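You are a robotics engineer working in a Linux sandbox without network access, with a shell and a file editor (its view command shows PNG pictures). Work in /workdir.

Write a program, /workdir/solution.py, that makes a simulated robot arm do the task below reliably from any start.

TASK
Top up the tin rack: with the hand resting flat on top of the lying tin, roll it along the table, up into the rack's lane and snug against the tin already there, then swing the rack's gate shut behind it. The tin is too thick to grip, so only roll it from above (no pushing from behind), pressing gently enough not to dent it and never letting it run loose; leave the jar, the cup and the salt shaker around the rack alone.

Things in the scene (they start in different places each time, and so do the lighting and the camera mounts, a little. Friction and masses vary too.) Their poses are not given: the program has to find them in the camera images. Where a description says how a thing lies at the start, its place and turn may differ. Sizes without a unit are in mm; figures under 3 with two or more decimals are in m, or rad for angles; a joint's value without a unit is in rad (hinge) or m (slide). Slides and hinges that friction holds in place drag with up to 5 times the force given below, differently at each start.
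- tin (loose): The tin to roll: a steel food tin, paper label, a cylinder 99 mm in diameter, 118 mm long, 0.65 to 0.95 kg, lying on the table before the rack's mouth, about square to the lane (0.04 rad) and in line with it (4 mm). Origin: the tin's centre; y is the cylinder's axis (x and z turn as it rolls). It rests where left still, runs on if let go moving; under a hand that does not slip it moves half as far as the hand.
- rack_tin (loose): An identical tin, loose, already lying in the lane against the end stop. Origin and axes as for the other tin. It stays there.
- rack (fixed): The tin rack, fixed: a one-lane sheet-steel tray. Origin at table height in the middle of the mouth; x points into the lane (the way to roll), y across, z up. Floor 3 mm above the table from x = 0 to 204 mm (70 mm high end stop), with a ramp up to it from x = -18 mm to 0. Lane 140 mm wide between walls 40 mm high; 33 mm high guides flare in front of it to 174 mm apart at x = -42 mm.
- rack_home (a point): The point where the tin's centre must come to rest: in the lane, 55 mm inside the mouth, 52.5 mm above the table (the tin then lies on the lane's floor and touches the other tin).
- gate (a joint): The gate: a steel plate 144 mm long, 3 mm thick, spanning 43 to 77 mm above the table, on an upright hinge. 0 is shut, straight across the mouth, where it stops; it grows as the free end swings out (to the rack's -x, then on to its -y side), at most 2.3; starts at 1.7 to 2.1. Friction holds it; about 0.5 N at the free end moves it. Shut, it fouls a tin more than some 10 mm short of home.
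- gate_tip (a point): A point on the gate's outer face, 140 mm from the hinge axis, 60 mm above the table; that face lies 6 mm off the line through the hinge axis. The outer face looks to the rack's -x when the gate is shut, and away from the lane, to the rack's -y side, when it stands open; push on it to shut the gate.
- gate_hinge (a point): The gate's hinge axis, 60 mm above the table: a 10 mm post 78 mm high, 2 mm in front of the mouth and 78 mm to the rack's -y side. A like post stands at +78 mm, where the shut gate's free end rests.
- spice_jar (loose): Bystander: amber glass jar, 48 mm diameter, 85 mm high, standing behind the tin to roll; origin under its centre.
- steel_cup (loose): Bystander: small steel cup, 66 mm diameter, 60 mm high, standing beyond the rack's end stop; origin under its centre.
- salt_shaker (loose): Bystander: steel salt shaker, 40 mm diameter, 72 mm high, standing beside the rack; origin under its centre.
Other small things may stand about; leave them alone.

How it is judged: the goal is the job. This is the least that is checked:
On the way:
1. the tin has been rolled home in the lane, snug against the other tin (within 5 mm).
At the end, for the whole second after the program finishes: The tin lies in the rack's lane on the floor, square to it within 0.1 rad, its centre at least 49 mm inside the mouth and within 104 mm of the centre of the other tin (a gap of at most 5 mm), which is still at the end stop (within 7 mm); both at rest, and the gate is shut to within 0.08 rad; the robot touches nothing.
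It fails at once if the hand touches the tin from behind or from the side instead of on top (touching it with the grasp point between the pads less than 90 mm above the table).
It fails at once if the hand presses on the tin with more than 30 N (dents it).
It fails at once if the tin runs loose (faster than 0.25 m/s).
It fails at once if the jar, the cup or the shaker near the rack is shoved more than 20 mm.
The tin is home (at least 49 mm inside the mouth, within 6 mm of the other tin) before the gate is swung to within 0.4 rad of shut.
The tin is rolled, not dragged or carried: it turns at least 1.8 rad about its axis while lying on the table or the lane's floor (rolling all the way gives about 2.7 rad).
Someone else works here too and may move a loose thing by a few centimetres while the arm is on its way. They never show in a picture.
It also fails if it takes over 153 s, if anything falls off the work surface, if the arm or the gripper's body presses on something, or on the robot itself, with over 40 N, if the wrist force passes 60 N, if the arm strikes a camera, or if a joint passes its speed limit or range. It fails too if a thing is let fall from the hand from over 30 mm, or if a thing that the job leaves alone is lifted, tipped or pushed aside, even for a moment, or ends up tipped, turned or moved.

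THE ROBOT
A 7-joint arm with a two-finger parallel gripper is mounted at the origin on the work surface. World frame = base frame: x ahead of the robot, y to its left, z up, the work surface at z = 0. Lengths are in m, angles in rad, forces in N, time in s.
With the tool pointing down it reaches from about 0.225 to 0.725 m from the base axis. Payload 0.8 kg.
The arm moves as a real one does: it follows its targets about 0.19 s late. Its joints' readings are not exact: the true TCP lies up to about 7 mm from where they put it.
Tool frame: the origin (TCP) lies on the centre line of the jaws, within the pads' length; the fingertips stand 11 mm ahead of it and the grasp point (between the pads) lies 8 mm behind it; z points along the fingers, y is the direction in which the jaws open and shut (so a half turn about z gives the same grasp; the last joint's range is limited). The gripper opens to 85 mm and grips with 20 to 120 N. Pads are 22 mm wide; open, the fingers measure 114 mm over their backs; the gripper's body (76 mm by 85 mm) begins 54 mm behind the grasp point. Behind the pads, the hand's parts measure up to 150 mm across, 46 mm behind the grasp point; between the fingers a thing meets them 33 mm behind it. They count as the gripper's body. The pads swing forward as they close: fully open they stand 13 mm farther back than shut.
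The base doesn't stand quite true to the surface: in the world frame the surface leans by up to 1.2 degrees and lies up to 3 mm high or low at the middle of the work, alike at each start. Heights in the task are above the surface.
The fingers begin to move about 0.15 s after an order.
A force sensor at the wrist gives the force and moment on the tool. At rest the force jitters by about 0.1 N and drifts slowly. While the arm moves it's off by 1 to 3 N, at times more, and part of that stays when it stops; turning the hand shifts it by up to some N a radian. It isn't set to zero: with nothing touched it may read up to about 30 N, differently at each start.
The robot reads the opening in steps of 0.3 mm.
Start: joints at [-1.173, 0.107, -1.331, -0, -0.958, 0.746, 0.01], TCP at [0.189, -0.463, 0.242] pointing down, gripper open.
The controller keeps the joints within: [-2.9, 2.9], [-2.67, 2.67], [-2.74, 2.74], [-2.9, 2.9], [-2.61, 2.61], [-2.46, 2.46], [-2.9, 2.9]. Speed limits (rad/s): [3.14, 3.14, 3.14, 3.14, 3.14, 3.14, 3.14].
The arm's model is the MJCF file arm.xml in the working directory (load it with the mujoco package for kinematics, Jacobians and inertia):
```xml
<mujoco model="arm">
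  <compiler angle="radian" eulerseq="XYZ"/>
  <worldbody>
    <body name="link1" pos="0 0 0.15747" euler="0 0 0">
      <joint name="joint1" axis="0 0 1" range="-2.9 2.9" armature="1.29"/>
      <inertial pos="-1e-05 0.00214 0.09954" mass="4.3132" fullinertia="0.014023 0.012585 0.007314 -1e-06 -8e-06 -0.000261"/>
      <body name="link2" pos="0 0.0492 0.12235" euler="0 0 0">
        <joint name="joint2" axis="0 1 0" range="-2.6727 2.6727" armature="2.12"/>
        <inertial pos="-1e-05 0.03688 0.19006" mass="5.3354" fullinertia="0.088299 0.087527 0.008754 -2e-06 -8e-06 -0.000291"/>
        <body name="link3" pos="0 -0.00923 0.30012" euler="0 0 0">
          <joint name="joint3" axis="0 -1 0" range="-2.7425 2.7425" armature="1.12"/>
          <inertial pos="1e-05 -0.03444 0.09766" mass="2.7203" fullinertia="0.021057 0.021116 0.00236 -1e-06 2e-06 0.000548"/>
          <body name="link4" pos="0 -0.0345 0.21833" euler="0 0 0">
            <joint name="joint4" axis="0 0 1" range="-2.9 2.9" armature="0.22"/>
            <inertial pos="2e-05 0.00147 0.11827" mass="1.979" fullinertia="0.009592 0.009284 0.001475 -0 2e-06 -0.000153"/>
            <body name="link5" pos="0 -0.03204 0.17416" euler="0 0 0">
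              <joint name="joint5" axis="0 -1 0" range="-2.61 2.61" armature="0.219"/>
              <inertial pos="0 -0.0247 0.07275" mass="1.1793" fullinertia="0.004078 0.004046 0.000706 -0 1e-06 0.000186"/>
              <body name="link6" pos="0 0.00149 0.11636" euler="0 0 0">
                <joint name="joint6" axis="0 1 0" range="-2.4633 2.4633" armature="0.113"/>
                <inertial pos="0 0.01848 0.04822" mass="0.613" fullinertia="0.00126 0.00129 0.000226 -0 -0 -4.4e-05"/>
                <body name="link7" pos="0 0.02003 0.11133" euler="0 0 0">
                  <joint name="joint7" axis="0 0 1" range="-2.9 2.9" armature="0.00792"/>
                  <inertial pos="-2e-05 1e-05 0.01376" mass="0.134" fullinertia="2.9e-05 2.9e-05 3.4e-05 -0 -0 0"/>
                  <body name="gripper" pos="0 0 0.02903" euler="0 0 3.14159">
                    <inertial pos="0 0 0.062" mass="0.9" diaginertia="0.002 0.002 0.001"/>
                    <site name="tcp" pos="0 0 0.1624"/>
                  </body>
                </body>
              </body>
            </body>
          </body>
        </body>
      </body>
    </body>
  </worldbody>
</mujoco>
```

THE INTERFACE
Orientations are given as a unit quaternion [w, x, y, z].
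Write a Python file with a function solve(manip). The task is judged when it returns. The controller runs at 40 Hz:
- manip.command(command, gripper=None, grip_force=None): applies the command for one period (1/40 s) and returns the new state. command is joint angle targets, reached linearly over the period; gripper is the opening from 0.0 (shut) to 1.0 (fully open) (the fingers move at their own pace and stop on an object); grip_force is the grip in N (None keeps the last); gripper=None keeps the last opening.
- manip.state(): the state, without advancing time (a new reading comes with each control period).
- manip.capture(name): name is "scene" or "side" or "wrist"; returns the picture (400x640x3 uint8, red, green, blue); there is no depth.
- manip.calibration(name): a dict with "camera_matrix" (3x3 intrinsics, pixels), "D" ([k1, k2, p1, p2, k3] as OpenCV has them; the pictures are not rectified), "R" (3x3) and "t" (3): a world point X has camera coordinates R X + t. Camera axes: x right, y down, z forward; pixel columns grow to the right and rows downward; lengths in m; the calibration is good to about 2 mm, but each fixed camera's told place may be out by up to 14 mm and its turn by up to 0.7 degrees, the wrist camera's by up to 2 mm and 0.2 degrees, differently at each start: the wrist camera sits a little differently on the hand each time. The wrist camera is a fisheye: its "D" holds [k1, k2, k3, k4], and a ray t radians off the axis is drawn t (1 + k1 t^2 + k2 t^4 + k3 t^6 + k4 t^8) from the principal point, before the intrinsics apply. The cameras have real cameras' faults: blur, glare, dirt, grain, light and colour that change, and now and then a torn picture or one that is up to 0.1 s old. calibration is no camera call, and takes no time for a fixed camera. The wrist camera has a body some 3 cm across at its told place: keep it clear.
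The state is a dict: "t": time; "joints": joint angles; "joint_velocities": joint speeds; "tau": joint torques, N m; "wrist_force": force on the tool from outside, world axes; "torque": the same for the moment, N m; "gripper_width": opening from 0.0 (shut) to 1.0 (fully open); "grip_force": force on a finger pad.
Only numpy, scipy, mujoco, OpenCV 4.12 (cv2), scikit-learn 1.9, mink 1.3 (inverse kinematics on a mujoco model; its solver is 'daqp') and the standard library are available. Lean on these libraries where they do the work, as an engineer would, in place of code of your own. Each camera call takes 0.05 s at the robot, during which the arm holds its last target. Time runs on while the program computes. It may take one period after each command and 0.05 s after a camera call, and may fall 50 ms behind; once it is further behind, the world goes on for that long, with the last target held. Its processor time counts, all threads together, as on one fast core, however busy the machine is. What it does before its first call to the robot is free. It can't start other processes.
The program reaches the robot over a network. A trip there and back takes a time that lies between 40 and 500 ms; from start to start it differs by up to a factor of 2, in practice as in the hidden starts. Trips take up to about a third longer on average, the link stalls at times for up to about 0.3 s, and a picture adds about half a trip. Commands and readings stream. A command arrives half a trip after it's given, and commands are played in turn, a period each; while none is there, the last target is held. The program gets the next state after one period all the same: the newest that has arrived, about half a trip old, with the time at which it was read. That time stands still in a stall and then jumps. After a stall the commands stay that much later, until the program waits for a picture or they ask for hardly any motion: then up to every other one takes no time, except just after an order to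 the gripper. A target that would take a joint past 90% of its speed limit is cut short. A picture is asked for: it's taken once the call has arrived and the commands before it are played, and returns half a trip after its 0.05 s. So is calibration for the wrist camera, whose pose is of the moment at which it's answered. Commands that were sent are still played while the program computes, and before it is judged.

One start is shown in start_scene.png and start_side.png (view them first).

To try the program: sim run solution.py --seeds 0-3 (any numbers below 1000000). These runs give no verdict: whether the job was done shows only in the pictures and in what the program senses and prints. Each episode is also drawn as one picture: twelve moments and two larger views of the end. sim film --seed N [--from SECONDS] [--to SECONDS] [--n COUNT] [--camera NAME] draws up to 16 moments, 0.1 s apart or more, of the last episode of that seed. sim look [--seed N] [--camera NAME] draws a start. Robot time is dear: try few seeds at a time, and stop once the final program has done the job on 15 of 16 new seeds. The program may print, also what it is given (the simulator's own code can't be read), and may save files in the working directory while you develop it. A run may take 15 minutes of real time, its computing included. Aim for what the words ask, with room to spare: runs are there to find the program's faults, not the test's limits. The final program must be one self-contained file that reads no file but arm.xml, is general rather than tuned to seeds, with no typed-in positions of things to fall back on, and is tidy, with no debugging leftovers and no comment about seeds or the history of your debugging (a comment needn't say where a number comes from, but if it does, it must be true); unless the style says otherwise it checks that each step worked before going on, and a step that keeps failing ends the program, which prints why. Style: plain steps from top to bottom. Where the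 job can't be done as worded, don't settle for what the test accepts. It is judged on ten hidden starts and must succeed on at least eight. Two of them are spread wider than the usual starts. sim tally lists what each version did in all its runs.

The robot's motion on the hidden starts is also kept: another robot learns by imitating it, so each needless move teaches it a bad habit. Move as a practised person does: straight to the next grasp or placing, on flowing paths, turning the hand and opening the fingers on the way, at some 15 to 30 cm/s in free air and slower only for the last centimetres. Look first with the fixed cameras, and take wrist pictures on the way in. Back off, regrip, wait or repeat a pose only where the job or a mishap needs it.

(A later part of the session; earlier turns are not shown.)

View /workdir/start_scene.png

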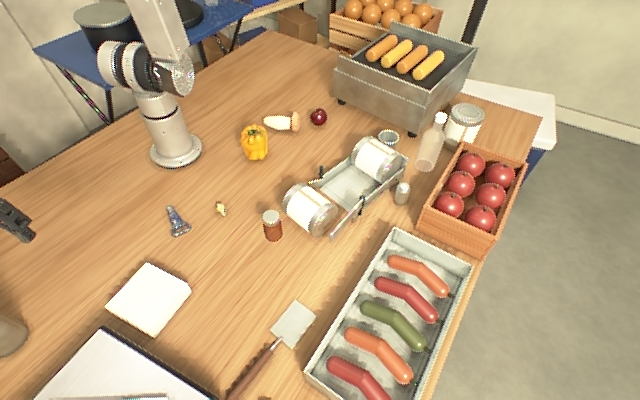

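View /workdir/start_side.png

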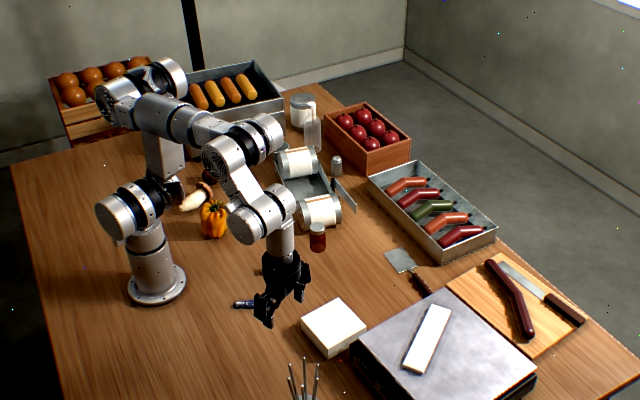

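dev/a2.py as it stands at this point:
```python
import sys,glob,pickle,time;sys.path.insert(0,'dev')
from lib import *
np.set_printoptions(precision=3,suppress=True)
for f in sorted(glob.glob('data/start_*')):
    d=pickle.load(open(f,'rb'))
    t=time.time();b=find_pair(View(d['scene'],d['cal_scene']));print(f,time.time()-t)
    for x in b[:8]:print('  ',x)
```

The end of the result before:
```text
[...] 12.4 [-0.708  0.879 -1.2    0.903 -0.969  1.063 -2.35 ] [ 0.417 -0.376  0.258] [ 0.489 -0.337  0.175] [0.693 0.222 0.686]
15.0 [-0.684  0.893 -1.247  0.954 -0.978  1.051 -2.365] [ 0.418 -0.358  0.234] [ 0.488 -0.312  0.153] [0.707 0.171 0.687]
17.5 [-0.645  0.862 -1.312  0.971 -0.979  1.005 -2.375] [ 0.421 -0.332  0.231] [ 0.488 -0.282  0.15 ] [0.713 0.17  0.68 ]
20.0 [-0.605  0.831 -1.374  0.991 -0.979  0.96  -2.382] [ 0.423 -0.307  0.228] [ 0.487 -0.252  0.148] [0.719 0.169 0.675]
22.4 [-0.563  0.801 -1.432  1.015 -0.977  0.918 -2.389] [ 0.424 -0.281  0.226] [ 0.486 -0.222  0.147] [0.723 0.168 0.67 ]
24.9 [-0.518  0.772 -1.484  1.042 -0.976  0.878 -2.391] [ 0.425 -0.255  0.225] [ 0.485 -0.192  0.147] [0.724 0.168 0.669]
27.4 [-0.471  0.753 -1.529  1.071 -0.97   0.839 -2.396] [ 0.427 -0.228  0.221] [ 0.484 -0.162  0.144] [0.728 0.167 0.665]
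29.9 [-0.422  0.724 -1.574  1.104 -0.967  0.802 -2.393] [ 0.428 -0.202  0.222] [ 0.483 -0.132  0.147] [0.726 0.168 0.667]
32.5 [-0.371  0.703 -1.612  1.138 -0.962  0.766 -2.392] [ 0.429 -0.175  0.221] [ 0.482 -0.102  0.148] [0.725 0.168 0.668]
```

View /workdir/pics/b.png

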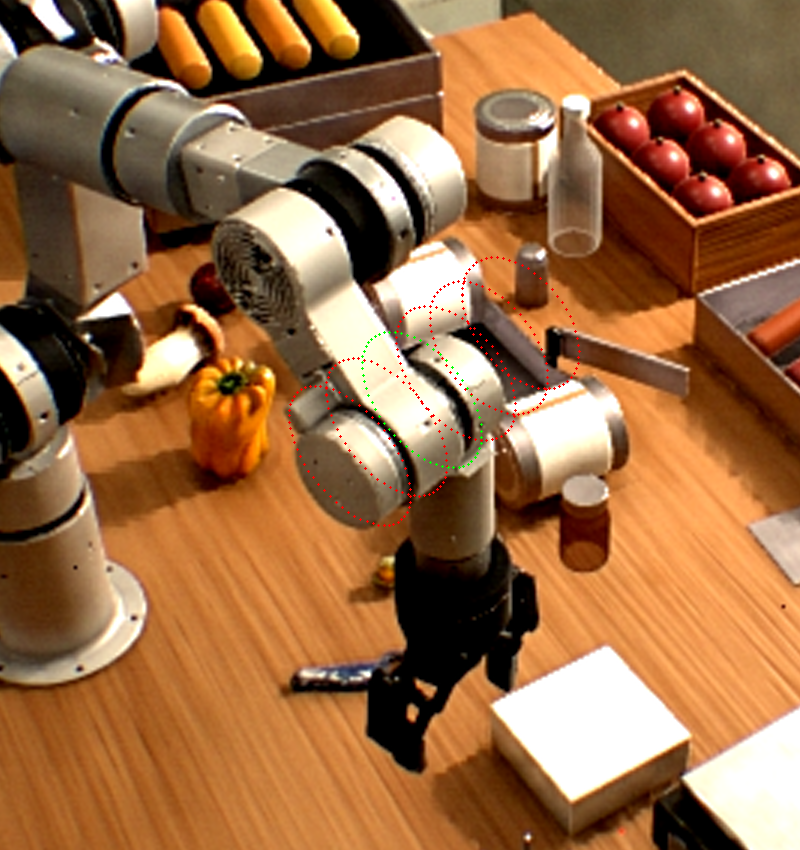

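```bash
cd /workdir; cat > solution.py <<'E'
"""Roll the tin into the rack under the flat of the hand, then swing the gate shut.

The fixed camera finds the rack roughly; the wrist camera places it by fitting a model of
the rack, the gate and both tins to the edges in its pictures. The hand is shorter than the
tin's way, so the tin is rolled in two strokes: up to the foot of the ramp, and then home.
The steps are in solve(), at the end of the file.
"""
import cv2
import mink
import mujoco
import numpy as np
from scipy.interpolate import BPoly
from scipy.optimize import least_squares
from scipy.spatial.transform import Rotation

DT = 1 / 40
UP = np.array([0.0, 0.0, 1.0])

# The things. Places are in the rack's frame.
TIN_RADIUS = 0.0495
TIN_HALF = 0.059
LABEL_HALF = 0.038
FLOOR = 0.003
HOME_X = 0.055
OTHER_X = HOME_X + 2 * TIN_RADIUS
RAMP_X = (-0.022, -0.004)         # the tin's centre rises between these
REST_X = -0.034                   # the tin may be let go here, short of the ramp
HINGE = np.array([-0.002, -0.078, 0.0])
GATE_FACE = 0.006                 # from the line through the hinge to the outer face

# Rolling.
TIP = np.array([-0.011, 0.0, 0.011])   # lower edge of the fingertips, in the tool frame
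SKEW = 0.25                       # turn of the hand that leads the wrist past the jar
LANDING_ANGLE = 0.35              # the fingertips land this far behind the tin's crest
HOVER = 0.010
MAX_STROKE = 0.105                # of the tin; farther on it meets the gripper's body
PRESS_DEPTH = 0.0045              # the arm gives this much under about 10 N
ROLL_SPEED = 0.05                 # of the hand
ROLL_ACCELERATION = 0.05
SNUG_EXTRA = 0.004                # rolled beyond home; the fingers then slide on the tin
# Against the hand's travel in a stroke: its pitch, and the rise of the fingertips that
# keeps its underside on the tin.
STROKE_PITCH = ([0.0, 0.10], [0.38, 0.20])
STROKE_RISE = ([0.0, 0.02, 0.04, 0.06, 0.11, 0.21], [0.0, 0.0026, 0.0036, 0.003, -0.002, -0.0055])

# Shutting the gate.
GATE_PITCH = 1.15
GATE_RADIUS = 0.10
GATE_HEIGHT = 0.066
GATE_EXTRA = 0.002                # pressed beyond the stop

# What the cameras estimate, as one vector, the "layout": the rack's pose and the table's
# lean in the world; the two tins and the gate's angle in the rack's frame.
(RACK_X, RACK_Y, RACK_Z, RACK_YAW, LEAN_X, LEAN_Y,
 TIN_X, TIN_Y, TIN_YAW, OTH_X, OTH_Y, OTH_YAW, GATE) = range(13)
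# How far a fit may be expected to move each entry (0 holds it).
SPREAD_FIXED = np.array([.03, .03, 0, .1, 0, 0, .03, .01, .05, .003, .005, .02, 0])
SPREAD_FIRST = np.array([.03, .03, .005, .1, .012, .012, .03, .02, .05, .01, .005, .02, 0])
SPREAD_AGAIN = np.array([.002, .002, .001, .005, .002, .002, .01, .005, .02, .002, .002, .01, 0])


class StepFailed(Exception):
    pass


def turn(axis, angle):
    return Rotation.from_rotvec(np.asarray(axis) * angle).as_matrix()


def unit(v):
    return v / np.linalg.norm(v, axis=-1, keepdims=True)


# ---------------------------------------------------------------- the model of the things

def tin_height(x):
    return TIN_RADIUS + np.interp(x, RAMP_X, [0, FLOOR])


def frames(layout):
    """The world pose (origin, axes) of each thing."""
    axes = turn([layout[LEAN_X], layout[LEAN_Y], 0], 1) @ turn(UP, layout[RACK_YAW])
    local = {
        "rack": (np.zeros(3), 0),
        "tin": ([layout[TIN_X], layout[TIN_Y], tin_height(layout[TIN_X])], layout[TIN_YAW]),
        "other": ([layout[OTH_X], layout[OTH_Y], TIN_RADIUS + FLOOR], layout[OTH_YAW]),
        "gate": (HINGE, layout[GATE]),
    }
    return {name: (layout[:3] + axes @ place, axes @ turn(UP, yaw))
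            for name, (place, yaw) in local.items()}


def changed(layout, index, value):
    layout = layout.copy()
    layout[index] = value
    return layout


def layout_from_tins(tin, other, yaw):
    """The layout with the tins at these world places and the lane running along yaw."""
    axes = turn(UP, yaw)[:2, :2]
    layout = np.zeros(13)
    layout[[RACK_X, RACK_Y]] = other - OTHER_X * axes[:, 0]
    layout[[TIN_X, TIN_Y]] = (tin - layout[:2]) @ axes
    layout[[RACK_YAW, OTH_X, GATE]] = yaw, OTHER_X, 1.9
    return layout


def line(a, b, count):
    """Edge points from a to b; a row holds a point and the edge's direction there."""
    a, b = np.array(a, float), np.array(b, float)
    share = (np.arange(count)[:, None] + 0.5) / count
    return np.c_[a + share * (b - a), np.tile(unit(b - a), (count, 1))]


def tin_edges(eye):
    facing = np.arctan2(eye[0], eye[2])
    half = np.arccos(TIN_RADIUS / np.hypot(eye[0], eye[2]))
    edges = []
    for a in (facing - half, facing + half):                      # the outline
        x, z = TIN_RADIUS * np.sin(a), TIN_RADIUS * np.cos(a)
        edges.append(line([x, -0.052, z], [x, 0.052, z], 20))
    a = facing + half * np.linspace(-0.85, 0.85, 16)
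    for y in (-TIN_HALF, -LABEL_HALF, LABEL_HALF, TIN_HALF):      # the rims and the label
        edges.append(np.c_[TIN_RADIUS * np.sin(a), y + 0 * a, TIN_RADIUS * np.cos(a),
                           np.cos(a), 0 * a, -np.sin(a)])
    return np.vstack(edges)


def rack_edges(eye):
    edges = [line([-0.018, -0.06, 0], [-0.018, 0.06, 0], 14)]     # the foot of the ramp
    for side in (-1, 1):                                          # wall, guide and post
        edges.append(line([0.01, side * 0.072, 0.04], [0.2, side * 0.072, 0.04], 20))
        edges.append(line([-0.005, side * 0.073, 0.033], [-0.042, side * 0.088, 0.033], 6))
        edges.append(line([-0.042, side * 0.088, 0.003], [-0.042, side * 0.088, 0.033], 4))
        post = HINGE * [1, -side, 1]
        away = 0.005 * unit((post - eye) * [1, 1, 0])
        across = np.cross(UP, away)
        for flank in (post - across, post + across):
            edges.append(line(flank + 0.05 * UP, flank + 0.078 * UP, 5))
        top = post + away + 0.078 * UP
        edges.append(line(top - 0.4 * across, top + 0.4 * across, 3))
    return np.vstack(edges)


def gate_edges(eye):
    x = 0.0015 - GATE_FACE
    return np.vstack([line([x, 0.02, 0.077], [x, 0.14, 0.077], 20),
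                      line([x, 0.02, 0.043], [x, 0.14, 0.043], 14),
                      line([x, 0.144, 0.045], [x, 0.144, 0.075], 4)])


EDGES = {"rack": rack_edges, "tin": tin_edges, "other": tin_edges, "gate": gate_edges}


# ---------------------------------------------------------------- pictures

class View:
    """A picture and its camera. hand is (origin, axes, jaw gap) for a wrist picture."""

    def __init__(self, image, calibration, hand=None):
        self.K, self.D, self.R, self.t = (
            np.asarray(calibration[key]) for key in ("camera_matrix", "D", "R", "t"))
        self.eye = -self.R.T @ self.t
        self.hand = hand
        smooth = cv2.GaussianBlur(image.astype(np.float32), (0, 0), 0.6)
        self.tone = np.sqrt(smooth / np.percentile(smooth[::4, ::4], 90))
        white = cv2.GaussianBlur(smooth.min(2), (0, 0), 0.8)
        self.white = white / np.percentile(white[::4, ::4], 99)

    def project(self, points):
        c = points @ self.R.T + self.t
        r = np.hypot(c[..., 0], c[..., 1]) + 1e-9
        if self.hand is None:
            k1, k2, _, _, k3 = self.D
            scale = np.polyval([k3, k2, k1, 1], (r / c[..., 2]) ** 2) / c[..., 2]
        else:
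            angle = np.arctan2(r, c[..., 2])
            scale = angle * np.polyval([*self.D[::-1], 1], angle ** 2) / r
        return c[..., :2] * scale[..., None] * self.K.diagonal()[:2] + self.K[:2, 2]

    def behind_hand(self, points):
        hidden = np.zeros(len(points), bool)
        if self.hand is None:
            return hidden
        origin, axes, gap = self.hand
        eye, points = (self.eye - origin) @ axes, (points - origin) @ axes
        front = 0.014 - 0.013 * (gap / 0.085) ** 2
        for x in (-0.011, 0, 0.011):
            cut = eye + (points - eye) * ((x - eye[0]) / (points[:, :1] - eye[0]))
            y, z = abs(cut[:, 1]) - gap / 2, cut[:, 2]
            finger = (y > -0.003) & (z < front) & (y < 0.016 + np.maximum(front - 0.02 - z, 0))
            hidden |= (points[:, 0] < x) & (finger | (z < -0.054 - x))
        return hidden

    def behind_tin(self, points, frame):
        origin, axes = frame
        eye, points = (self.eye - origin) @ axes, (points - origin) @ axes
        ray = points + np.linspace(0.01, 0.6, 40)[:, None, None] * (eye - points)
        inside = (np.hypot(ray[..., 0], ray[..., 2]) < TIN_RADIUS) & (abs(ray[..., 1]) < TIN_HALF)
        return inside.any(0)


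def sample(image, pixels):
    """The image's values at an array of pixel positions of any shape."""
    flat = pixels.reshape(-1, 2).astype(np.float32)
    rows = np.pad(flat, ((0, -len(flat) % 512), (0, 0))).reshape(-1, 512, 2)
    values = cv2.remap(image, rows, None, cv2.INTER_LINEAR, borderMode=cv2.BORDER_REPLICATE)
    return values.reshape(-1, *image.shape[2:])[:len(flat)].reshape(pixels.shape[:-1] + image.shape[2:])


def label_scores(view, places, yaw):
    """For a tin at each place: how much whiter its label would be than all four sides of it."""
    centres = np.c_[places, np.full(len(places), TIN_RADIUS)]
    ahead, across, _ = turn(UP, yaw).T
    facing = np.arctan2((view.eye - centres) @ ahead, (view.eye - centres)[:, 2])

    def patch(angles, offsets, radius):
        a = (facing[:, None] + angles)[..., None]
        ring = centres[:, None] + radius * (np.sin(a) * ahead + np.cos(a) * UP)
        return sample(view.white, view.project(ring[:, :, None] + np.outer(offsets, across)))

    angles = np.linspace(-1, 1, 5)
    label = patch(angles, [-0.03, 0, 0.03], TIN_RADIUS)
    steel = patch(angles, [-0.047, 0.047], TIN_RADIUS)
    beyond = patch([-np.pi / 2, np.pi / 2], [-0.025, 0, 0.025], TIN_RADIUS + 0.008)
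    steps = np.c_[(label[:, :, [0, -1]] - steel).mean(1), (label[:, [0, -1]] - beyond).mean(2)]
    return steps.mean(1) + steps.min(1) + 0.3 * label.mean((1, 2))


def tin_pairs(view):
    """The likeliest places of two tins lying one behind the other within reach, best first."""
    places = np.mgrid[0:0.75:0.008, -0.75:0.75:0.008].reshape(2, -1).T
    places = places[abs(np.linalg.norm(places, axis=1) - 0.475) < 0.25]
    standing_out = view.white - cv2.GaussianBlur(view.white, (0, 0), 20)
    top = sample(standing_out, view.project(np.c_[places, np.full(len(places), 0.085)]))
    places = places[top > np.percentile(top, 85)]
    pairs = []
    for yaw in np.arange(0, np.pi, np.pi / 16):
        scores = label_scores(view, places, yaw)
        best = np.argsort(-scores)[:150]
        at, score = places[best], scores[best]
        apart = (at[None] - at[:, None]) @ turn(UP, yaw)[:2, :2]
        in_line = (abs(apart[..., 0] - 0.255) < 0.075) & (abs(apart[..., 1]) < 0.04)
        total = np.where(in_line, np.minimum.outer(score, score) + np.add.outer(score, score), -9)
        i, j = np.unravel_index(total.argmax(), total.shape)
        pairs.append((total[i, j], at[i], at[j]))
    return [pair[1:] for pair in sorted(pairs, key=lambda pair: -pair[0]) if pair[0] > 0]


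def tin_near(view, place, yaw):
    places = place[:2] + np.mgrid[-0.06:0.06:0.003, -0.06:0.06:0.003].reshape(2, -1).T
    return places[label_scores(view, places, yaw).argmax()]


def visible_edges(view, layout, names):
    poses, visible = frames(layout), {}
    for name in names:
        origin, axes = poses[name]
        edges = EDGES[name]((view.eye - origin) @ axes)
        points = origin + edges[:, :3] @ axes.T
        hidden = view.behind_hand(points)
        for tin in {"tin", "other"} - {name}:
            hidden |= view.behind_tin(points, poses[tin])
        visible[name] = edges[~hidden]
    return visible


def edge_pixels(view, layout, edges, along=0.0):
    poses = frames(layout)
    return view.project(np.vstack([poses[name][0] + (e[:, :3] + along * e[:, 3:]) @ poses[name][1].T
                                   for name, e in edges.items()]))


def edge_strengths(view, layout, edges, reach):
    """Each edge point's pixel and normal, and the picture's gradient at offsets along that."""
    pixels = edge_pixels(view, layout, edges)
    tangents = unit(edge_pixels(view, layout, edges, 0.001) - pixels)
    normals = tangents[:, ::-1] * [1, -1]
    offsets = np.arange(-reach - 0.5, reach + 0.6, 0.5)
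    across = pixels[:, None] + offsets[:, None] * normals[:, None]
    tones = np.mean([sample(view.tone, across + k * tangents[:, None]) for k in (-1.5, 0, 1.5)], 0)
    return pixels, normals, offsets[1:-1], np.linalg.norm(tones[:, 2:] - tones[:, :-2], axis=2)


def contrast(view, layout, name):
    """How strong the picture's edges are where the layout puts this thing's."""
    edges = visible_edges(view, layout, [name])
    if len(edges[name]) < 8:
        return 0.0
    return np.sqrt(edge_strengths(view, layout, edges, 0.5)[3].max(1)).mean()


def support(view, layout, name):
    """The share of this thing's edge points that lie on an edge in the picture."""
    edges = visible_edges(view, layout, [name])
    if len(edges[name]) < 8:
        return 0.0
    _, _, offsets, strength = edge_strengths(view, layout, edges, 4)
    near = strength[:, abs(offsets) <= 1].max(1)
    return np.mean((near > 0.02) & (near > 0.6 * strength.max(1)))


def best_of(view, layouts, name):
    return max(layouts, key=lambda layout: contrast(view, layout, name))


def fit(view, guess, spread, reaches):
    """Draw the rack and the tins onto the picture's edges, searching ever fewer pixels far."""
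    layout, free = guess.copy(), spread > 0
    for reach in reaches:
        edges = visible_edges(view, layout, ["rack", "tin", "other"])
        pixels, normals, offsets, strength = edge_strengths(view, layout, edges, reach)
        strength = strength * np.exp(-0.5 * (offsets / reach) ** 2)
        peak = strength.max(1)
        crown = np.maximum(strength - 0.75 * peak[:, None], 0) + 1e-9
        crown *= abs(offsets - offsets[strength.argmax(1)][:, None]) < 1.2
        found = pixels + normals * (crown @ offsets / crown.sum(1))[:, None]
        weights, scale = np.minimum(peak / 0.06, 1), reach / 3

        def residuals(x):
            miss = ((edge_pixels(view, changed(layout, free, x), edges) - found) * normals).sum(1)
            robust = np.sign(miss) * scale * np.sqrt(np.log1p((weights * miss / scale) ** 2))
            return np.r_[robust, (x - guess[free]) / spread[free]]

        layout[free] = least_squares(residuals, layout[free], x_scale=spread[free], max_nfev=4).x
    return layout


def fits_well(view, layout, least):
    return min(support(view, layout, name) for name in ("rack", "tin", "other")) > least


def find_gate(view, layout, low, high):
    angles = np.arange(low, high, 0.015)
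    return best_of(view, [changed(layout, GATE, a) for a in angles], "gate")


# ---------------------------------------------------------------- the arm

def hand_axes(rack_axes, pitch, skew=SKEW):
    """The hand pointing along the lane, camera up, pitch below the level, its wrist to +y."""
    ahead, left, up = rack_axes.T
    level = np.c_[up, -left, ahead]
    return turn(left, pitch) @ level @ turn([1, 0, 0], -skew)


class Arm:
    def __init__(self, manip):
        self.manip = manip
        self.model = mujoco.MjModel.from_xml_path("arm.xml")
        self.data = mujoco.MjData(self.model)
        self.state = manip.state()
        self.configuration = mink.Configuration(self.model, self.state["joints"])
        self.tool_task = mink.FrameTask("tcp", "site", position_cost=1.0, orientation_cost=0.3)
        self.posture_task = mink.PostureTask(self.model, cost=0.002)
        self.posture_task.set_target(self.state["joints"])
        self.limits = [mink.ConfigurationLimit(self.model)]
        self.origin, self.axes = self.measured_pose()          # the latest target
        self.gripper = 1.0
        self.lens = manip.calibration("wrist")
        self.mount = (self.lens["R"] @ self.axes, self.lens["R"] @ self.origin + self.lens["t"])
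        self.forces = []

    def measured_pose(self):
        self.data.qpos[:] = self.state["joints"]
        mujoco.mj_kinematics(self.model, self.data)
        return self.data.site("tcp").xpos.copy(), self.data.site("tcp").xmat.reshape(3, 3).copy()

    def force(self):
        return np.mean(self.forces[-4:], axis=0)

    def step(self, origin, axes):
        self.tool_task.set_target(
            mink.SE3.from_rotation_and_translation(mink.SO3.from_matrix(axes), origin))
        for _ in range(2):
            change = mink.solve_ik(self.configuration, [self.tool_task, self.posture_task], 1.0,
                                   "daqp", damping=1e-4, limits=self.limits)
            self.configuration.integrate_inplace(change, 1.0)
        if np.linalg.norm(self.tool_task.compute_error(self.configuration)[:3]) > 0.005:
            raise StepFailed("the place is out of the arm's reach")
        self.origin, self.axes = origin, axes
        self.state = self.manip.command(self.configuration.q, gripper=self.gripper)
        self.forces.append(self.state["wrist_force"])

    def hold(self, seconds):
        for _ in range(round(seconds / DT)):
            self.step(self.origin, self.axes)

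    def follow(self, points, axes, speed):
        """Run along the polyline, easing in and out, and turn the hand to axes on the way."""
        lengths = np.r_[0, np.cumsum(np.linalg.norm(np.diff(points, axis=0), axis=1))]
        first = self.axes
        # The turn about the vertical goes the way that suits the last joint's range.
        yaw = np.arctan2(axes[1, 1], axes[0, 1]) - np.arctan2(first[1, 1], first[0, 1])
        yaw = (yaw + 2.0) % (2 * np.pi) - 2.0
        tilt = Rotation.from_matrix(first.T @ turn(UP, -yaw) @ axes).as_rotvec()
        seconds = max(0.5 + lengths[-1] / speed, abs(yaw) / 1.1, np.linalg.norm(tilt) / 0.6)
        for x in np.linspace(0, 1, round(seconds / DT) + 1)[1:]:
            share = x ** 3 * (10 - 15 * x + 6 * x * x)
            origin = np.array([np.interp(share * lengths[-1], lengths, c) for c in points.T])
            self.step(origin, turn(UP, share * yaw) @ first @ turn(tilt, share))

    def move(self, origin, axes, via=(), speed=0.2):
        self.follow(curve([self.origin, *via, origin]), axes, speed)

    def look(self):
        self.hold(0.3)
        image = self.manip.capture("wrist")
        self.state = self.manip.state()
        origin, axes = self.measured_pose()
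        R = self.mount[0] @ axes.T
        calibration = dict(self.lens, R=R, t=self.mount[1] - R @ origin)
        return View(image, calibration, (origin, axes, 0.085 * self.state["gripper_width"]))


def curve(controls):
    """Points on the Bezier curve with these control points."""
    return BPoly(np.array(controls)[:, None], [0, 1])(np.linspace(0, 1, 80))


# ---------------------------------------------------------------- the steps

def find_rack(manip):
    """The rough layout, from a fixed camera."""
    for camera in ("scene", "scene", "side", "scene"):
        view = View(manip.capture(camera), manip.calibration(camera))
        for pair in tin_pairs(view)[:2]:
            guesses = [layout_from_tins(a, b, np.arctan2(*(b - a)[::-1])) for a, b in (pair, pair[::-1])]
            layout = best_of(view, [fit(view, g, SPREAD_FIXED, (4, 3, 2)) for g in guesses], "rack")
            if fits_well(view, layout, 0.55):
                return layout
    raise StepFailed("the fixed cameras do not show the rack and its two tins")


def survey(arm, rough):
    """Bring the hand over the tin and take the fine layout from a wrist picture."""
    poses = frames(rough)
    (tin, _), (_, rack_axes) = poses["tin"], poses["rack"]
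    arm.gripper = 1.0
    arm.move(tin + rack_axes @ [-0.04, 0, 0.11], hand_axes(rack_axes, 0.9), via=[arm.origin + 0.02 * UP])
    for _ in range(3):
        view = arm.look()
        places = [tin_near(view, poses[name][0], rough[RACK_YAW]) for name in ("tin", "other")]
        layout = fit(view, layout_from_tins(*places, rough[RACK_YAW]), SPREAD_FIRST, (6, 4, 3, 2, 2))
        if fits_well(view, layout, 0.6):
            return find_gate(view, layout, 1.5, 2.3)
    raise StepFailed("the wrist camera does not show the rack and its two tins")


def look_again(arm, layout):
    """Bring the layout up to date from where the hand is."""
    for _ in range(3):
        view = arm.look()
        fitted = fit(view, layout, SPREAD_AGAIN, (5, 3, 2))
        if not fits_well(view, fitted, 0.6):
            along = layout[TIN_X] + np.arange(-0.09, 0.06, 0.0015)
            guess = best_of(view, [changed(fitted, TIN_X, x) for x in along[along < HOME_X + 0.004]], "tin")
            fitted = fit(view, guess, SPREAD_AGAIN, (5, 3, 2))
        if fits_well(view, fitted, 0.6):
            return view, fitted
    raise StepFailed("the tin is no longer to be seen where it should be")


def landing(layout):
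    """Where the fingertips' lower edge lands on the tin, and the tin's axes."""
    centre, axes = frames(layout)["tin"]
    offset = [-TIN_RADIUS * np.sin(LANDING_ANGLE), -0.01, TIN_RADIUS * np.cos(LANDING_ANGLE)]
    return centre + axes @ offset, axes


def hover_over_tin(arm, layout, lift):
    tip, tin_axes = landing(layout)
    axes = hand_axes(tin_axes, STROKE_PITCH[1][0])
    goal = tip + HOVER * UP - axes @ TIP
    arm.gripper = 0.0
    arm.move(goal, axes, via=[arm.origin + lift * UP, goal + 0.015 * UP], speed=0.15)


def stroke(arm, layout, goal_x):
    """Lay the hand on the tin and roll it to goal_x. Returns where it should now lie."""
    start, tin_axes = landing(layout)
    ahead, left, up = tin_axes.T
    length = 2 * (goal_x - layout[TIN_X])
    zero = arm.force()

    def rise(travel):
        climb = tin_height(layout[TIN_X] + travel / 2) - tin_height(layout[TIN_X])
        return np.interp(travel, *STROKE_RISE) + climb

    axes = hand_axes(tin_axes, STROKE_PITCH[1][0])
    travel, speed, drift, offset, landed = 0.0, 0.0, 0.0, -0.002, False
    arm.move(start + offset * up - axes @ TIP, axes, speed=0.1)
    while travel < length:
        force = (arm.force() - zero) @ tin_axes
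        origin, axes = arm.measured_pose()
        tip = (origin + axes @ TIP - start) @ tin_axes
        # The arm is the spring: aim a little below where the tin is holding the hand.
        wanted = tip[2] - rise(tip[0]) - PRESS_DEPTH
        landed = landed or force[2] > 4
        if landed or wanted < offset:
            offset += np.clip(0.2 * (wanted - offset), -0.012 * DT, 0.03 * DT)
        if offset < -0.016 or force[2] > 22 or force[0] < -9 or landed and force[2] < 1:
            print("The stroke ended early, with a force of", force.round(1), "N.")
            break
        if landed:
            braking = np.sqrt(2 * ROLL_ACCELERATION * (length - travel))
            speed = min(speed + 2 * ROLL_ACCELERATION * DT, ROLL_SPEED, braking + 0.001)
            travel += speed * DT
            drift += 0.0006 * force[1] * DT
        axes = hand_axes(tin_axes, np.interp(travel, *STROKE_PITCH))
        arm.step(start + tin_axes @ [travel, drift, rise(travel) + offset] - axes @ TIP, axes)
    arm.hold(0.25)
    rolled = layout[[TIN_X, TIN_Y]] + travel / 2 * turn(UP, layout[TIN_YAW])[:2, 0]
    return changed(layout, [TIN_X, TIN_Y], [min(rolled[0], HOME_X), rolled[1]])


def next_goal(x):
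    """How far the next stroke takes a tin lying at x; it is never left on the ramp."""
    if HOME_X + SNUG_EXTRA - x <= MAX_STROKE:
        return HOME_X + SNUG_EXTRA
    return x + (REST_X - x) / np.ceil((REST_X - x) / MAX_STROKE)


def is_home(layout):
    return (layout[TIN_X] > HOME_X - 0.004 and abs(layout[TIN_YAW]) < 0.08
            and layout[OTH_X] - layout[TIN_X] < 2 * TIN_RADIUS + 0.003)


def against_gate(layout, angle, gap=0.0):
    """The hand's place with the shut fingers at gap from the gate's outer face."""
    hinge, gate_axes = frames(changed(layout, GATE, angle))["gate"]
    axes = hand_axes(frames(layout)["rack"][1], GATE_PITCH)
    corners = np.array([[x, y, 0.011] for x in (-0.011, 0.011) for y in (-0.008, 0.008)])
    bulk = (corners @ axes.T @ gate_axes[:, 0]).max()
    return hinge + gate_axes @ [-GATE_FACE - bulk - gap, GATE_RADIUS, GATE_HEIGHT]


def hover_by_gate(arm, layout):
    goal = against_gate(layout, layout[GATE], 0.018) + 0.06 * UP
    axes = hand_axes(frames(layout)["rack"][1], GATE_PITCH)
    arm.move(goal, axes, via=[arm.origin + 0.075 * UP, goal + 0.04 * UP])


def swing_gate(arm, layout):
    """Go down behind the gate, sweep it shut, and draw back to where it can be seen."""
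    rack_axes = frames(layout)["rack"][1]
    behind = against_gate(layout, layout[GATE], 0.022)
    angles = np.linspace(layout[GATE], -GATE_EXTRA / GATE_RADIUS, 60)
    sweep = np.array([against_gate(layout, angle) for angle in angles])
    way_in = curve([arm.origin, behind + 0.02 * UP, behind, behind, sweep[0]])
    arm.follow(np.vstack([way_in, sweep[1:]]), arm.axes, speed=0.09)
    arm.hold(0.25)
    back = arm.origin - 0.04 * rack_axes[:, 0]
    arm.move(back + 0.07 * UP, arm.axes, via=[back], speed=0.15)


def top_up_rack(manip):
    arm = Arm(manip)

    # 1. Find the rack with a fixed camera, then closely with the wrist camera on the way in.
    layout = survey(arm, find_rack(manip))

    # 2. Roll the tin home, looking before each stroke and after the last.
    lift = 0.0
    for _ in range(6):
        hover_over_tin(arm, layout, lift)
        _, layout = look_again(arm, layout)
        goal_x = next_goal(layout[TIN_X])
        layout = stroke(arm, layout, goal_x)
        lift = 0.035
        if goal_x > HOME_X:
            hover_by_gate(arm, layout)
            _, layout = look_again(arm, layout)
            if is_home(layout):
                break
    else:
        raise StepFailed("the tin does not come to lie snug against the other")

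    # 3. Swing the gate shut and see that it is, with the tin still home behind it.
    for _ in range(3):
        swing_gate(arm, layout)
        view, layout = look_again(arm, layout)
        layout = find_gate(view, layout, -0.03, 2.3)
        if layout[GATE] < 0.05:
            break
        hover_by_gate(arm, layout)
    else:
        raise StepFailed("the gate does not shut")
    if not is_home(layout):
        raise StepFailed("the gate is shut, but the tin has left its place")


def solve(manip):
    try:
        top_up_rack(manip)
        print("The tin is home and the gate is shut.")
    except StepFailed as failure:
        print("Stopped:", failure)
E
cat > dev/rec.py <<'E'

# ---- recorder (development only)
import pickle as _pk
_solve=solve;_D={'log':[],'pics':[],'ev':[]}
class _Rec:
    def __init__(s,m):s.m=m
    def state(s):return s.m.state()
    def command(s,q,gripper=None,grip_force=None):
        st=s.m.command(q,gripper=gripper,grip_force=grip_force);_D['log'].append((np.array(q),st));return st
    def capture(s,n):
        im=s.m.capture(n);_D['pics'].append((n,im,s.m.state(),len(_D['log'])));return im
    def calibration(s,n):
        c=s.m.calibration(n);_D['cal_'+n]=c;return c
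def _wrap(name):
    f=globals()[name]
    def g(*a,**k):
        i=len(_D['log']);p=len(_D['pics']);r=None
        try:
            r=f(*a,**k);return r
        finally:
            L=r[1] if isinstance(r,tuple) else r
            _D['ev'].append((name,i,len(_D['log']),p,len(_D['pics']),[x for x in a if isinstance(x,(np.ndarray,float))],L))
    globals()[name]=g
for _n in ('find_rack','survey','look_again','stroke','swing_gate','find_gate'):_wrap(_n)
def solve(m):
    _D['s0']=m.state()
    try:_solve(_Rec(m))
    finally:
        _D['cal_scene']=m.calibration('scene')
        key=abs(int(_D['cal_scene']['t'][0]*1e6));print('key',key)
        _pk.dump(_D,open(f'data/run_{key}.pkl','wb'))
E
cat > dev/t_scene.py <<'E'
import sys,glob,pickle,time;sys.path.insert(0,'.')
from solution import *
np.set_printoptions(precision=3,suppress=True,linewidth=200)
cal=pickle.load(open('data/start_463670.pkl','rb'))['cal_scene']
items=[(cv2.imread(l.strip())[:,:,::-1],cal) for l in open('/tmp/looks')]
for f in sorted(glob.glob('data/start_*')):
    d=pickle.load(open(f,'rb'));items.append((d['scene'],d['cal_scene']))
for im,c in items:
    t=time.process_time();v=View(im,c);ps=tin_pairs(v);t1=time.process_time()-t;pair=ps[0]
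    gs=[layout_from_tins(a, b, np.arctan2(*(b - a)[::-1])) for a, b in (pair, pair[::-1])]
    fs=[fit(v,g,SPREAD_FIXED,(4,3,2)) for g in gs]
    print(fs[0][[0,1,3,6,7,8]],np.array([contrast(v,f,'rack') for f in fs]),np.array([[support(v,f,n) for n in ('rack','tin','other')] for f in fs]).ravel(),round(t1,2),round(time.process_time()-t,2))
E
python dev/t_scene.py
```

```text
[ 0.486  0.018  1.433 -0.1   -0.003  0.011] [0.463 0.283] [0.909 0.904 0.875 0.489 0.875 0.923] 0.26 0.38
[ 0.498  0.077  1.283 -0.12  -0.002 -0.013] [0.434 0.278] [0.848 0.913 0.933 0.64  0.885 0.923] 0.27 0.41
[ 0.461  0.013  1.377 -0.107 -0.005 -0.007] [0.376 0.204] [0.933 0.904 0.837 0.551 0.846 0.894] 0.26 0.36
[ 0.481  0.003  1.395 -0.119  0.001 -0.015] [0.414 0.225] [0.935 0.923 0.846 0.506 0.865 0.913] 0.23 0.33
[ 0.452  0.093  1.78  -0.086 -0.001 -0.017] [0.417 0.277] [0.946 0.971 0.904 0.703 0.904 0.971] 0.23 0.33
[ 0.503  0.07   1.347 -0.091 -0.002 -0.003] [0.386 0.212] [0.92  0.904 0.875 0.64  0.942 0.923] 0.23 0.34
[ 0.495 -0.087  1.519 -0.091 -0.004  0.031] [0.338 0.225] [0.881 0.962 0.885 0.533 0.904 0.981] 0.25 0.36
[ 0.452 -0.054  1.486 -0.112 -0.003  0.024] [0.423 0.26 ] [0.892 0.933 0.885 0.578 0.885 0.923] 0.25 0.36
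[ 0.496  0.077  1.32  -0.075 -0.001 -0.012] [0.408 0.26 ] [0.845 0.865 0.904 0.697 0.904 0.885] 0.25 0.37
[ 0.558  0.065  1.255 -0.094 -0.005  0.044] [0.364 0.292] [0.679 0.904 0.942 0.667 0.952 0.904] 0.25 0.36
[ 0.491 -0.04   1.62  -0.099 -0.007  0.04 ] [0.456 0.278] [0.888 0.952 0.971 0.593 0.971 0.952] 0.24 0.35
[ 0.538  0.045  1.391 -0.09   0.    -0.004] [0.368 0.239] [0.946 0.913 0.885 0.633 0.913 0.875] 0.24 0.35
[ 0.531  0.017  1.634 -0.101 -0.001  0.005] [0.507 0.321] [0.911 0.99  0.904 0.611 0.904 0.99 ] 0.22 0.33
[ 0.501 -0.03   1.264 -0.087  0.003  0.007] [0.473 0.32 ] [0.919 0.904 0.856 0.656 0.865 0.913] 0.21 0.31
[ 0.494  0.103  1.562 -0.09  -0.002 -0.024] [0.465 0.288] [0.892 0.923 0.962 0.511 0.962 0.913] 0.22 0.33
[ 0.477 -0.088  1.427 -0.129 -0.007  0.028] [0.342 0.201] [0.871 0.942 0.904 0.533 0.904 0.942] 0.24 0.34
[ 0.472 -0.001  1.707 -0.08  -0.    -0.041] [0.425 0.279] [0.877 0.952 0.952 0.681 0.952 0.942] 0.22 0.33
[ 0.472  0.102  1.429 -0.072  0.001 -0.058] [0.405 0.246] [0.912 0.808 0.644 0.639 0.663 0.548] 0.24 0.37
[ 0.488  0.046  1.31  -0.123 -0.003  0.044] [0.464 0.29 ] [0.88  0.885 0.913 0.528 0.904 0.904] 0.24 0.35
[ 0.528  0.062  1.396 -0.115 -0.006  0.006] [0.364 0.231] [0.848 0.942 0.894 0.578 0.894 0.942] 0.23 0.33
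[ 0.479 -0.069  1.618 -0.082  0.001 -0.006] [0.398 0.246] [0.945 0.942 0.904 0.736 0.913 0.942] 0.22 0.32
[ 0.546 -0.032  1.564 -0.089 -0.005 -0.028] [0.465 0.298] [0.936 0.99  0.952 0.56  0.962 0.962] 0.23 0.34
[ 0.442  0.017  1.488 -0.089  0.001  0.016] [0.464 0.286] [0.92  0.894 0.942 0.511 0.913 0.913] 0.24 0.35
[ 0.452 -0.031  1.479 -0.094  0.004 -0.038] [0.456 0.331] [0.907 0.962 0.875 0.633 0.885 0.962] 0.23 0.34
[ 0.471  0.018  1.296 -0.087  0.     0.013] [0.466 0.345] [0.842 0.846 0.894 0.843 0.865 0.894] 0.22 0.33
[ 0.481  0.071  1.619 -0.122 -0.003 -0.026] [0.415 0.246] [0.88  0.933 0.913 0.573 0.923 0.952] 0.22 0.33
[ 0.487  0.072  1.354 -0.097 -0.001 -0.032] [0.453 0.294] [0.833 0.856 0.875 0.562 0.865 0.875] 0.23 0.33
[ 0.539  0.035  1.812 -0.111  0.001  0.001] [0.351 0.217] [0.89  0.933 0.971 0.527 0.981 0.923] 0.29 0.42
```

```bash
cd /workdir; python - <<'E'
s=open('solution.py').read()
s=s.replace('hand_axes(frames(layout)["rack"][1], GATE_PITCH)','hand_axes(frames(layout)["rack"][1], GATE_PITCH, skew=0)')
open('solution.py','w').write(s)
E
cat > dev/mock.py <<'E'
import sys,pickle,itertools,time;sys.path.insert(0,'.')
import solution as S
from solution import *
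np.set_printoptions(precision=2,suppress=True,linewidth=200)
d=pickle.load(open('data/start_463670.pkl','rb'))
class M:
    def __init__(s):s.q=d['s0']['joints'].copy();s.Q=[s.q];s.f=0
    def state(s):return dict(d['s0'],joints=s.q,wrist_force=np.array([0,0,s.f]))
    def calibration(s,n):return d['cal_wrist']
    def command(s,q,gripper=None):s.q=np.array(q);s.Q.append(s.q);return s.state()
S.PRESS_DEPTH=0
for x,y,yaw in list(itertools.product((.41,.59),(-.12,.13),(1.1,2.0)))+[(.5,0,1.55),(.56,-.09,1.85)]:
    m=M();a=Arm(m);L=np.zeros(13);L[[0,1,3,6,9,12]]=x,y,yaw,-.13,.154,2.1;t0=time.process_time();marks=[]
    try:
        tin,ra=frames(L)['tin']
        a.move(tin + ra @ [-0.04, 0, 0.11], hand_axes(ra, 0.9), via=[a.origin + 0.02 * UP]);lift=0;marks.append(len(m.Q))
        for i in range(2):
            hover_over_tin(a,L,lift);m.f=0;a.hold(.3);m.f=10;marks.append(len(m.Q));L=stroke(a,L,next_goal(L[6]));lift=.035;marks.append(len(m.Q))
        hover_by_gate(a,L);marks.append(len(m.Q));swing_gate(a,L);r='ok'
    except StepFailed as e:r=str(e)
    Q=np.array(m.Q);low=[];rad=[]
    for q in Q:
        a.data.qpos[:]=q;mujoco.mj_kinematics(a.model,a.data);ax=a.data.xaxis[5];c=a.data.xpos[6]-.072*ax
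        dn=unit(-UP+ax*ax[2]);p=c+.037*dn;low.append((p-L[:3])@ra);rad.append(np.hypot(*a.data.xpos[5][:2]))
    low=np.array(low);i=low[:,2].argmin();k=low[:,2]<.1
    print((x,y,yaw),r,len(Q)/40,'cpu/step ms %.1f'%((time.process_time()-t0)/len(Q)*1e3),np.array(marks)/40,'\n   ',Q.min(0),Q.max(0),'v',abs(np.diff(Q,axis=0)).max(0)*40,'low',low[i]*1e3,(low[k,1].min()*1e3).round(),'rad',round(min(rad),2))
E
python dev/mock.py
```

```text
(0.41, -0.12, 1.1) ok 22.175 cpu/step ms 0.5 [ 1.95  3.12  8.47 10.   15.22 17.12] 
    [-1.4  -0.34 -2.15 -0.01 -1.04  0.4  -2.58] [-0.72  0.57 -1.23  1.27 -0.83  0.83  0.01] v [0.6  1.02 1.12 1.21 0.17 0.66 2.89] low [-244.2   121.99   78.31] 116.0 rad 0.29
(0.41, -0.12, 2.0) ok 23.0 cpu/step ms 0.6 [ 2.77  3.95  9.3  10.82 16.05 17.95] 
    [-1.17 -0.12 -1.65 -0.01 -1.15  0.5  -2.61] [-0.38  1.31 -0.42  0.81 -0.8   1.6   0.01] v [0.39 1.09 1.08 0.8  0.37 0.97 2.32] low [-328.55  111.78   74.73] 109.0 rad 0.36
(0.41, 0.13, 1.1) ok 23.1 cpu/step ms 0.5 [ 2.88  4.05  9.4  10.93 16.15 18.05] 
    [-1.24 -0.91 -2.64 -0.01 -1.21  0.23 -2.73] [-0.07  0.19 -1.34  1.91 -0.78  0.75  0.01] v [0.65 1.4  1.12 1.6  0.46 0.55 1.66] low [-259.8   129.07   84.66] 121.0 rad 0.15
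(0.41, 0.13, 2.0) ok 23.4 cpu/step ms 0.5 [ 3.17  4.35  9.7  11.22 16.45 18.35] 
    [-1.17 -0.41 -1.92 -0.01 -1.1   0.42 -2.56] [-0.01  0.84 -1.02  1.07 -0.83  0.97  0.01] v [0.43 0.95 1.09 0.73 0.21 0.48 1.83] low [-245.79  118.65   76.04] 113.0 rad 0.27
(0.59, -0.12, 1.1) ok 22.675 cpu/step ms 0.5 [ 2.45  3.62  8.97 10.5  15.72 17.62] 
    [-1.17 -0.18 -1.76 -0.01 -0.96  0.38 -2.4 ] [-0.5   1.02 -0.55  1.49 -0.6   1.03  0.01] v [0.37 0.83 1.35 1.07 0.35 0.71 2.04] low [-248.56  106.9    69.98] 98.0 rad 0.34
Traceback (most recent call last):
  File "/workdir/dev/mock.py", line 26, in <module>
    print((x,y,yaw),r,len(Q)/40,'cpu/step ms %.1f'%((time.process_time()-t0)/len(Q)*1e3),np.array(marks)/40,'\n   ',Q.min(0),Q.max(0),'v',abs(np.diff(Q,axis=0)).max(0)*40,'low',low[i]*1e3,(low[k,1].min()*1e3).round(),'rad',round(min(rad),2))
                                                                                                                                                                                             ~~~~~~~~~~~~^^
ValueError: zero-size array to reduction operation minimum which has no identity
```

```bash
cd /workdir; python - <<'E'
s=open('solution.py').read()
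s=s.replace("abs(yaw) / 1.1, np.linalg.norm(tilt) / 0.6)","abs(yaw) / 0.95 + 0.3, np.linalg.norm(tilt) / 0.6)")
s=s.replace("def hand_axes(rack_axes, pitch, skew=SKEW):\n    \"\"\"The hand pointing along the lane, camera up, pitch below the level, its wrist to +y.\"\"\"","def hand_axes(rack_axes, pitch, skew=0.0):\n    \"\"\"The hand along the lane, camera up, pitched down, its wrist swung by skew to the +y side.\"\"\"")
s=s.replace("GATE_PITCH, skew=0)","GATE_PITCH)")
s=s.replace("hand_axes(rack_axes, 0.9)","hand_axes(rack_axes, 0.9, SKEW / 2)")
s=s.replace('''def landing(layout):
    """Where the fingertips' lower edge lands on the tin, and the tin's axes."""
    centre, axes = frames(layout)["tin"]
    offset = [-TIN_RADIUS * np.sin(LANDING_ANGLE), -0.01, TIN_RADIUS * np.cos(LANDING_ANGLE)]
    return centre + axes @ offset, axes
''','''def landing(layout):
    """Where the fingertips' lower edge lands on the tin, the tin's axes, and the hand's skew."""
    centre, axes = frames(layout)["tin"]
    tip = centre + axes @ [-TIN_RADIUS * np.sin(LANDING_ANGLE), -0.01, TIN_RADIUS * np.cos(LANDING_ANGLE)]
    # The usual skew, unless the wrist would start too far from the base or end too near it.
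    skews = np.arange(0.15, 0.55, 0.01)
    wrists = tip + 0.3 * np.c_[-np.cos(skews), np.sin(skews), 0 * skews] @ axes.T
    too_far = np.linalg.norm(wrists[:, :2], axis=1) - 0.70
    too_near = 0.32 - np.linalg.norm((wrists + 0.19 * axes[:, 0])[:, :2], axis=1)
    cost = abs(skews - SKEW) + 20 * (np.maximum(too_far, 0) + np.maximum(too_near, 0))
    return tip, axes, skews[cost.argmin()]
''')
s=s.replace("tip, tin_axes = landing","tip, tin_axes, skew = landing").replace("start, tin_axes = landing","start, tin_axes, skew = landing")
s=s.replace("STROKE_PITCH[1][0])","STROKE_PITCH[1][0], skew)").replace("np.interp(travel, *STROKE_PITCH))","np.interp(travel, *STROKE_PITCH), skew)")
open('solution.py','w').write(s)
s=open('dev/mock.py').read()
s=s.replace("hand_axes(ra, 0.9)","hand_axes(ra, 0.9,.125)").replace("k=low[:,2]<.1","k=low[:,2]<max(.1,low[i,2]+1e-6)").replace("marks=[]","marks=[];print('skew',landing(L)[2])")
open('dev/mock.py','w').write(s)
E
python dev/mock.py
```

```text
skew 0.2500000000000001
(0.41, -0.12, 1.1) ok 22.875 cpu/step ms 0.7 [ 2.65  3.83  9.18 10.7  15.93 17.82] 
    [-1.4  -0.28 -2.15 -0.   -1.04  0.44 -2.58] [-0.72  0.57 -1.23  1.27 -0.83  0.82  0.01] v [0.42 0.81 1.12 0.87 0.17 0.43 2.03] low [-244.2   121.99   78.31] 116.0 rad 0.31
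skew 0.5400000000000004
(0.41, -0.12, 2.0) ok 23.9 cpu/step ms 0.5 [ 3.6   4.85 10.2  11.72 16.95 18.85] 
    [-1.17 -0.09 -1.6  -0.   -1.15  0.53 -2.61] [-0.38  1.14 -0.67  0.89 -0.81  1.3   0.01] v [0.46 0.84 0.96 0.94 0.37 0.59 1.72] low [-281.07  191.86   67.61] 118.0 rad 0.37
skew 0.15
(0.41, 0.13, 1.1) ok 23.1 cpu/step ms 0.5 [ 2.88  4.05  9.4  10.93 16.15 18.05] 
    [-1.18 -0.78 -2.51 -0.   -1.19  0.23 -2.66] [-0.07  0.19 -1.34  1.75 -0.81  0.75  0.01] v [0.64 1.22 1.   1.36 0.32 0.45 1.57] low [-254.61   97.87   84.5 ] 92.0 rad 0.18
skew 0.2500000000000001
(0.41, 0.13, 2.0) ok 23.825 cpu/step ms 0.5 [ 3.6   4.78 10.12 11.65 16.88 18.77] 
    [-1.17 -0.35 -1.89 -0.   -1.1   0.46 -2.56] [-0.01  0.84 -1.02  1.07 -0.83  0.97  0.01] v [0.44 0.77 1.09 0.73 0.21 0.34 1.55] low [-245.79  118.65   76.04] 113.0 rad 0.29
skew 0.2500000000000001
(0.59, -0.12, 1.1) ok 22.875 cpu/step ms 0.4 [ 2.65  3.83  9.18 10.7  15.93 17.82] 
    [-1.17 -0.13 -1.69 -0.   -0.96  0.44 -2.4 ] [-0.5   1.02 -0.55  1.49 -0.6   1.03  0.01] v [0.4  0.76 1.35 1.07 0.35 0.71 1.81] low [-248.56  106.9    69.98] 98.0 rad 0.35
skew 0.5400000000000004
(0.59, -0.12, 2.0) the place is out of the arm's reach 2.95 cpu/step ms 0.4 [] 
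    [-1.17 -0.   -1.5  -0.   -0.96  0.55 -2.24] [-0.62  1.38 -0.01  0.57 -0.04  2.04  0.01] v [0.56 1.52 2.52 0.56 5.15 4.99 1.6 ] low [-370.43  135.27  325.18] 135.0 rad 0.39
skew 0.2500000000000001
(0.59, 0.13, 1.1) ok 23.5 cpu/step ms 0.4 [ 3.27  4.45  9.8  11.32 16.55 18.45] 
    [-1.17 -0.45 -2.11 -0.   -1.01  0.26 -2.59] [-0.04  0.7  -1.01  1.95 -0.7   0.75  0.01] v [0.57 0.65 1.16 1.75 0.18 0.58 1.62] low [-244.86  122.45   79.08] 115.0 rad 0.26
skew 0.5200000000000004
(0.59, 0.13, 2.0) the place is out of the arm's reach 18.55 cpu/step ms 0.4 [ 3.77  5.03 10.38 11.9  17.12] 
    [-1.17 -0.19 -1.7  -0.   -1.01  0.47 -2.4 ] [ 0.    1.38 -0.02  1.24 -0.04  1.85  0.01] v [0.41 1.17 1.6  0.96 3.97 3.59 1.41] low [-214.62  178.71   61.92] 95.0 rad 0.34
skew 0.2500000000000001
(0.5, 0, 1.55) ok 23.35 cpu/step ms 0.4 [ 3.12  4.3   9.65 11.18 16.4  18.3 ] 
    [-1.17 -0.22 -1.8  -0.   -1.04  0.46 -2.48] [-0.33  0.83 -0.82  1.23 -0.75  0.9   0.01] v [0.36 0.76 1.2  0.83 0.24 0.39 1.7 ] low [-247.3   112.6    72.62] 106.0 rad 0.33
skew 0.5400000000000004
(0.56, -0.09, 1.85) ok 23.725 cpu/step ms 0.4 [ 3.42  4.67 10.03 11.55 16.77 18.68] 
    [-1.17 -0.05 -1.56 -0.   -1.04  0.53 -2.42] [-0.3   1.38 -0.02  1.12 -0.08  1.87  0.01] v [0.42 1.02 1.6  0.98 1.68 1.52 1.65] low [-289.4   176.77   61.09] 139.0 rad 0.38
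```

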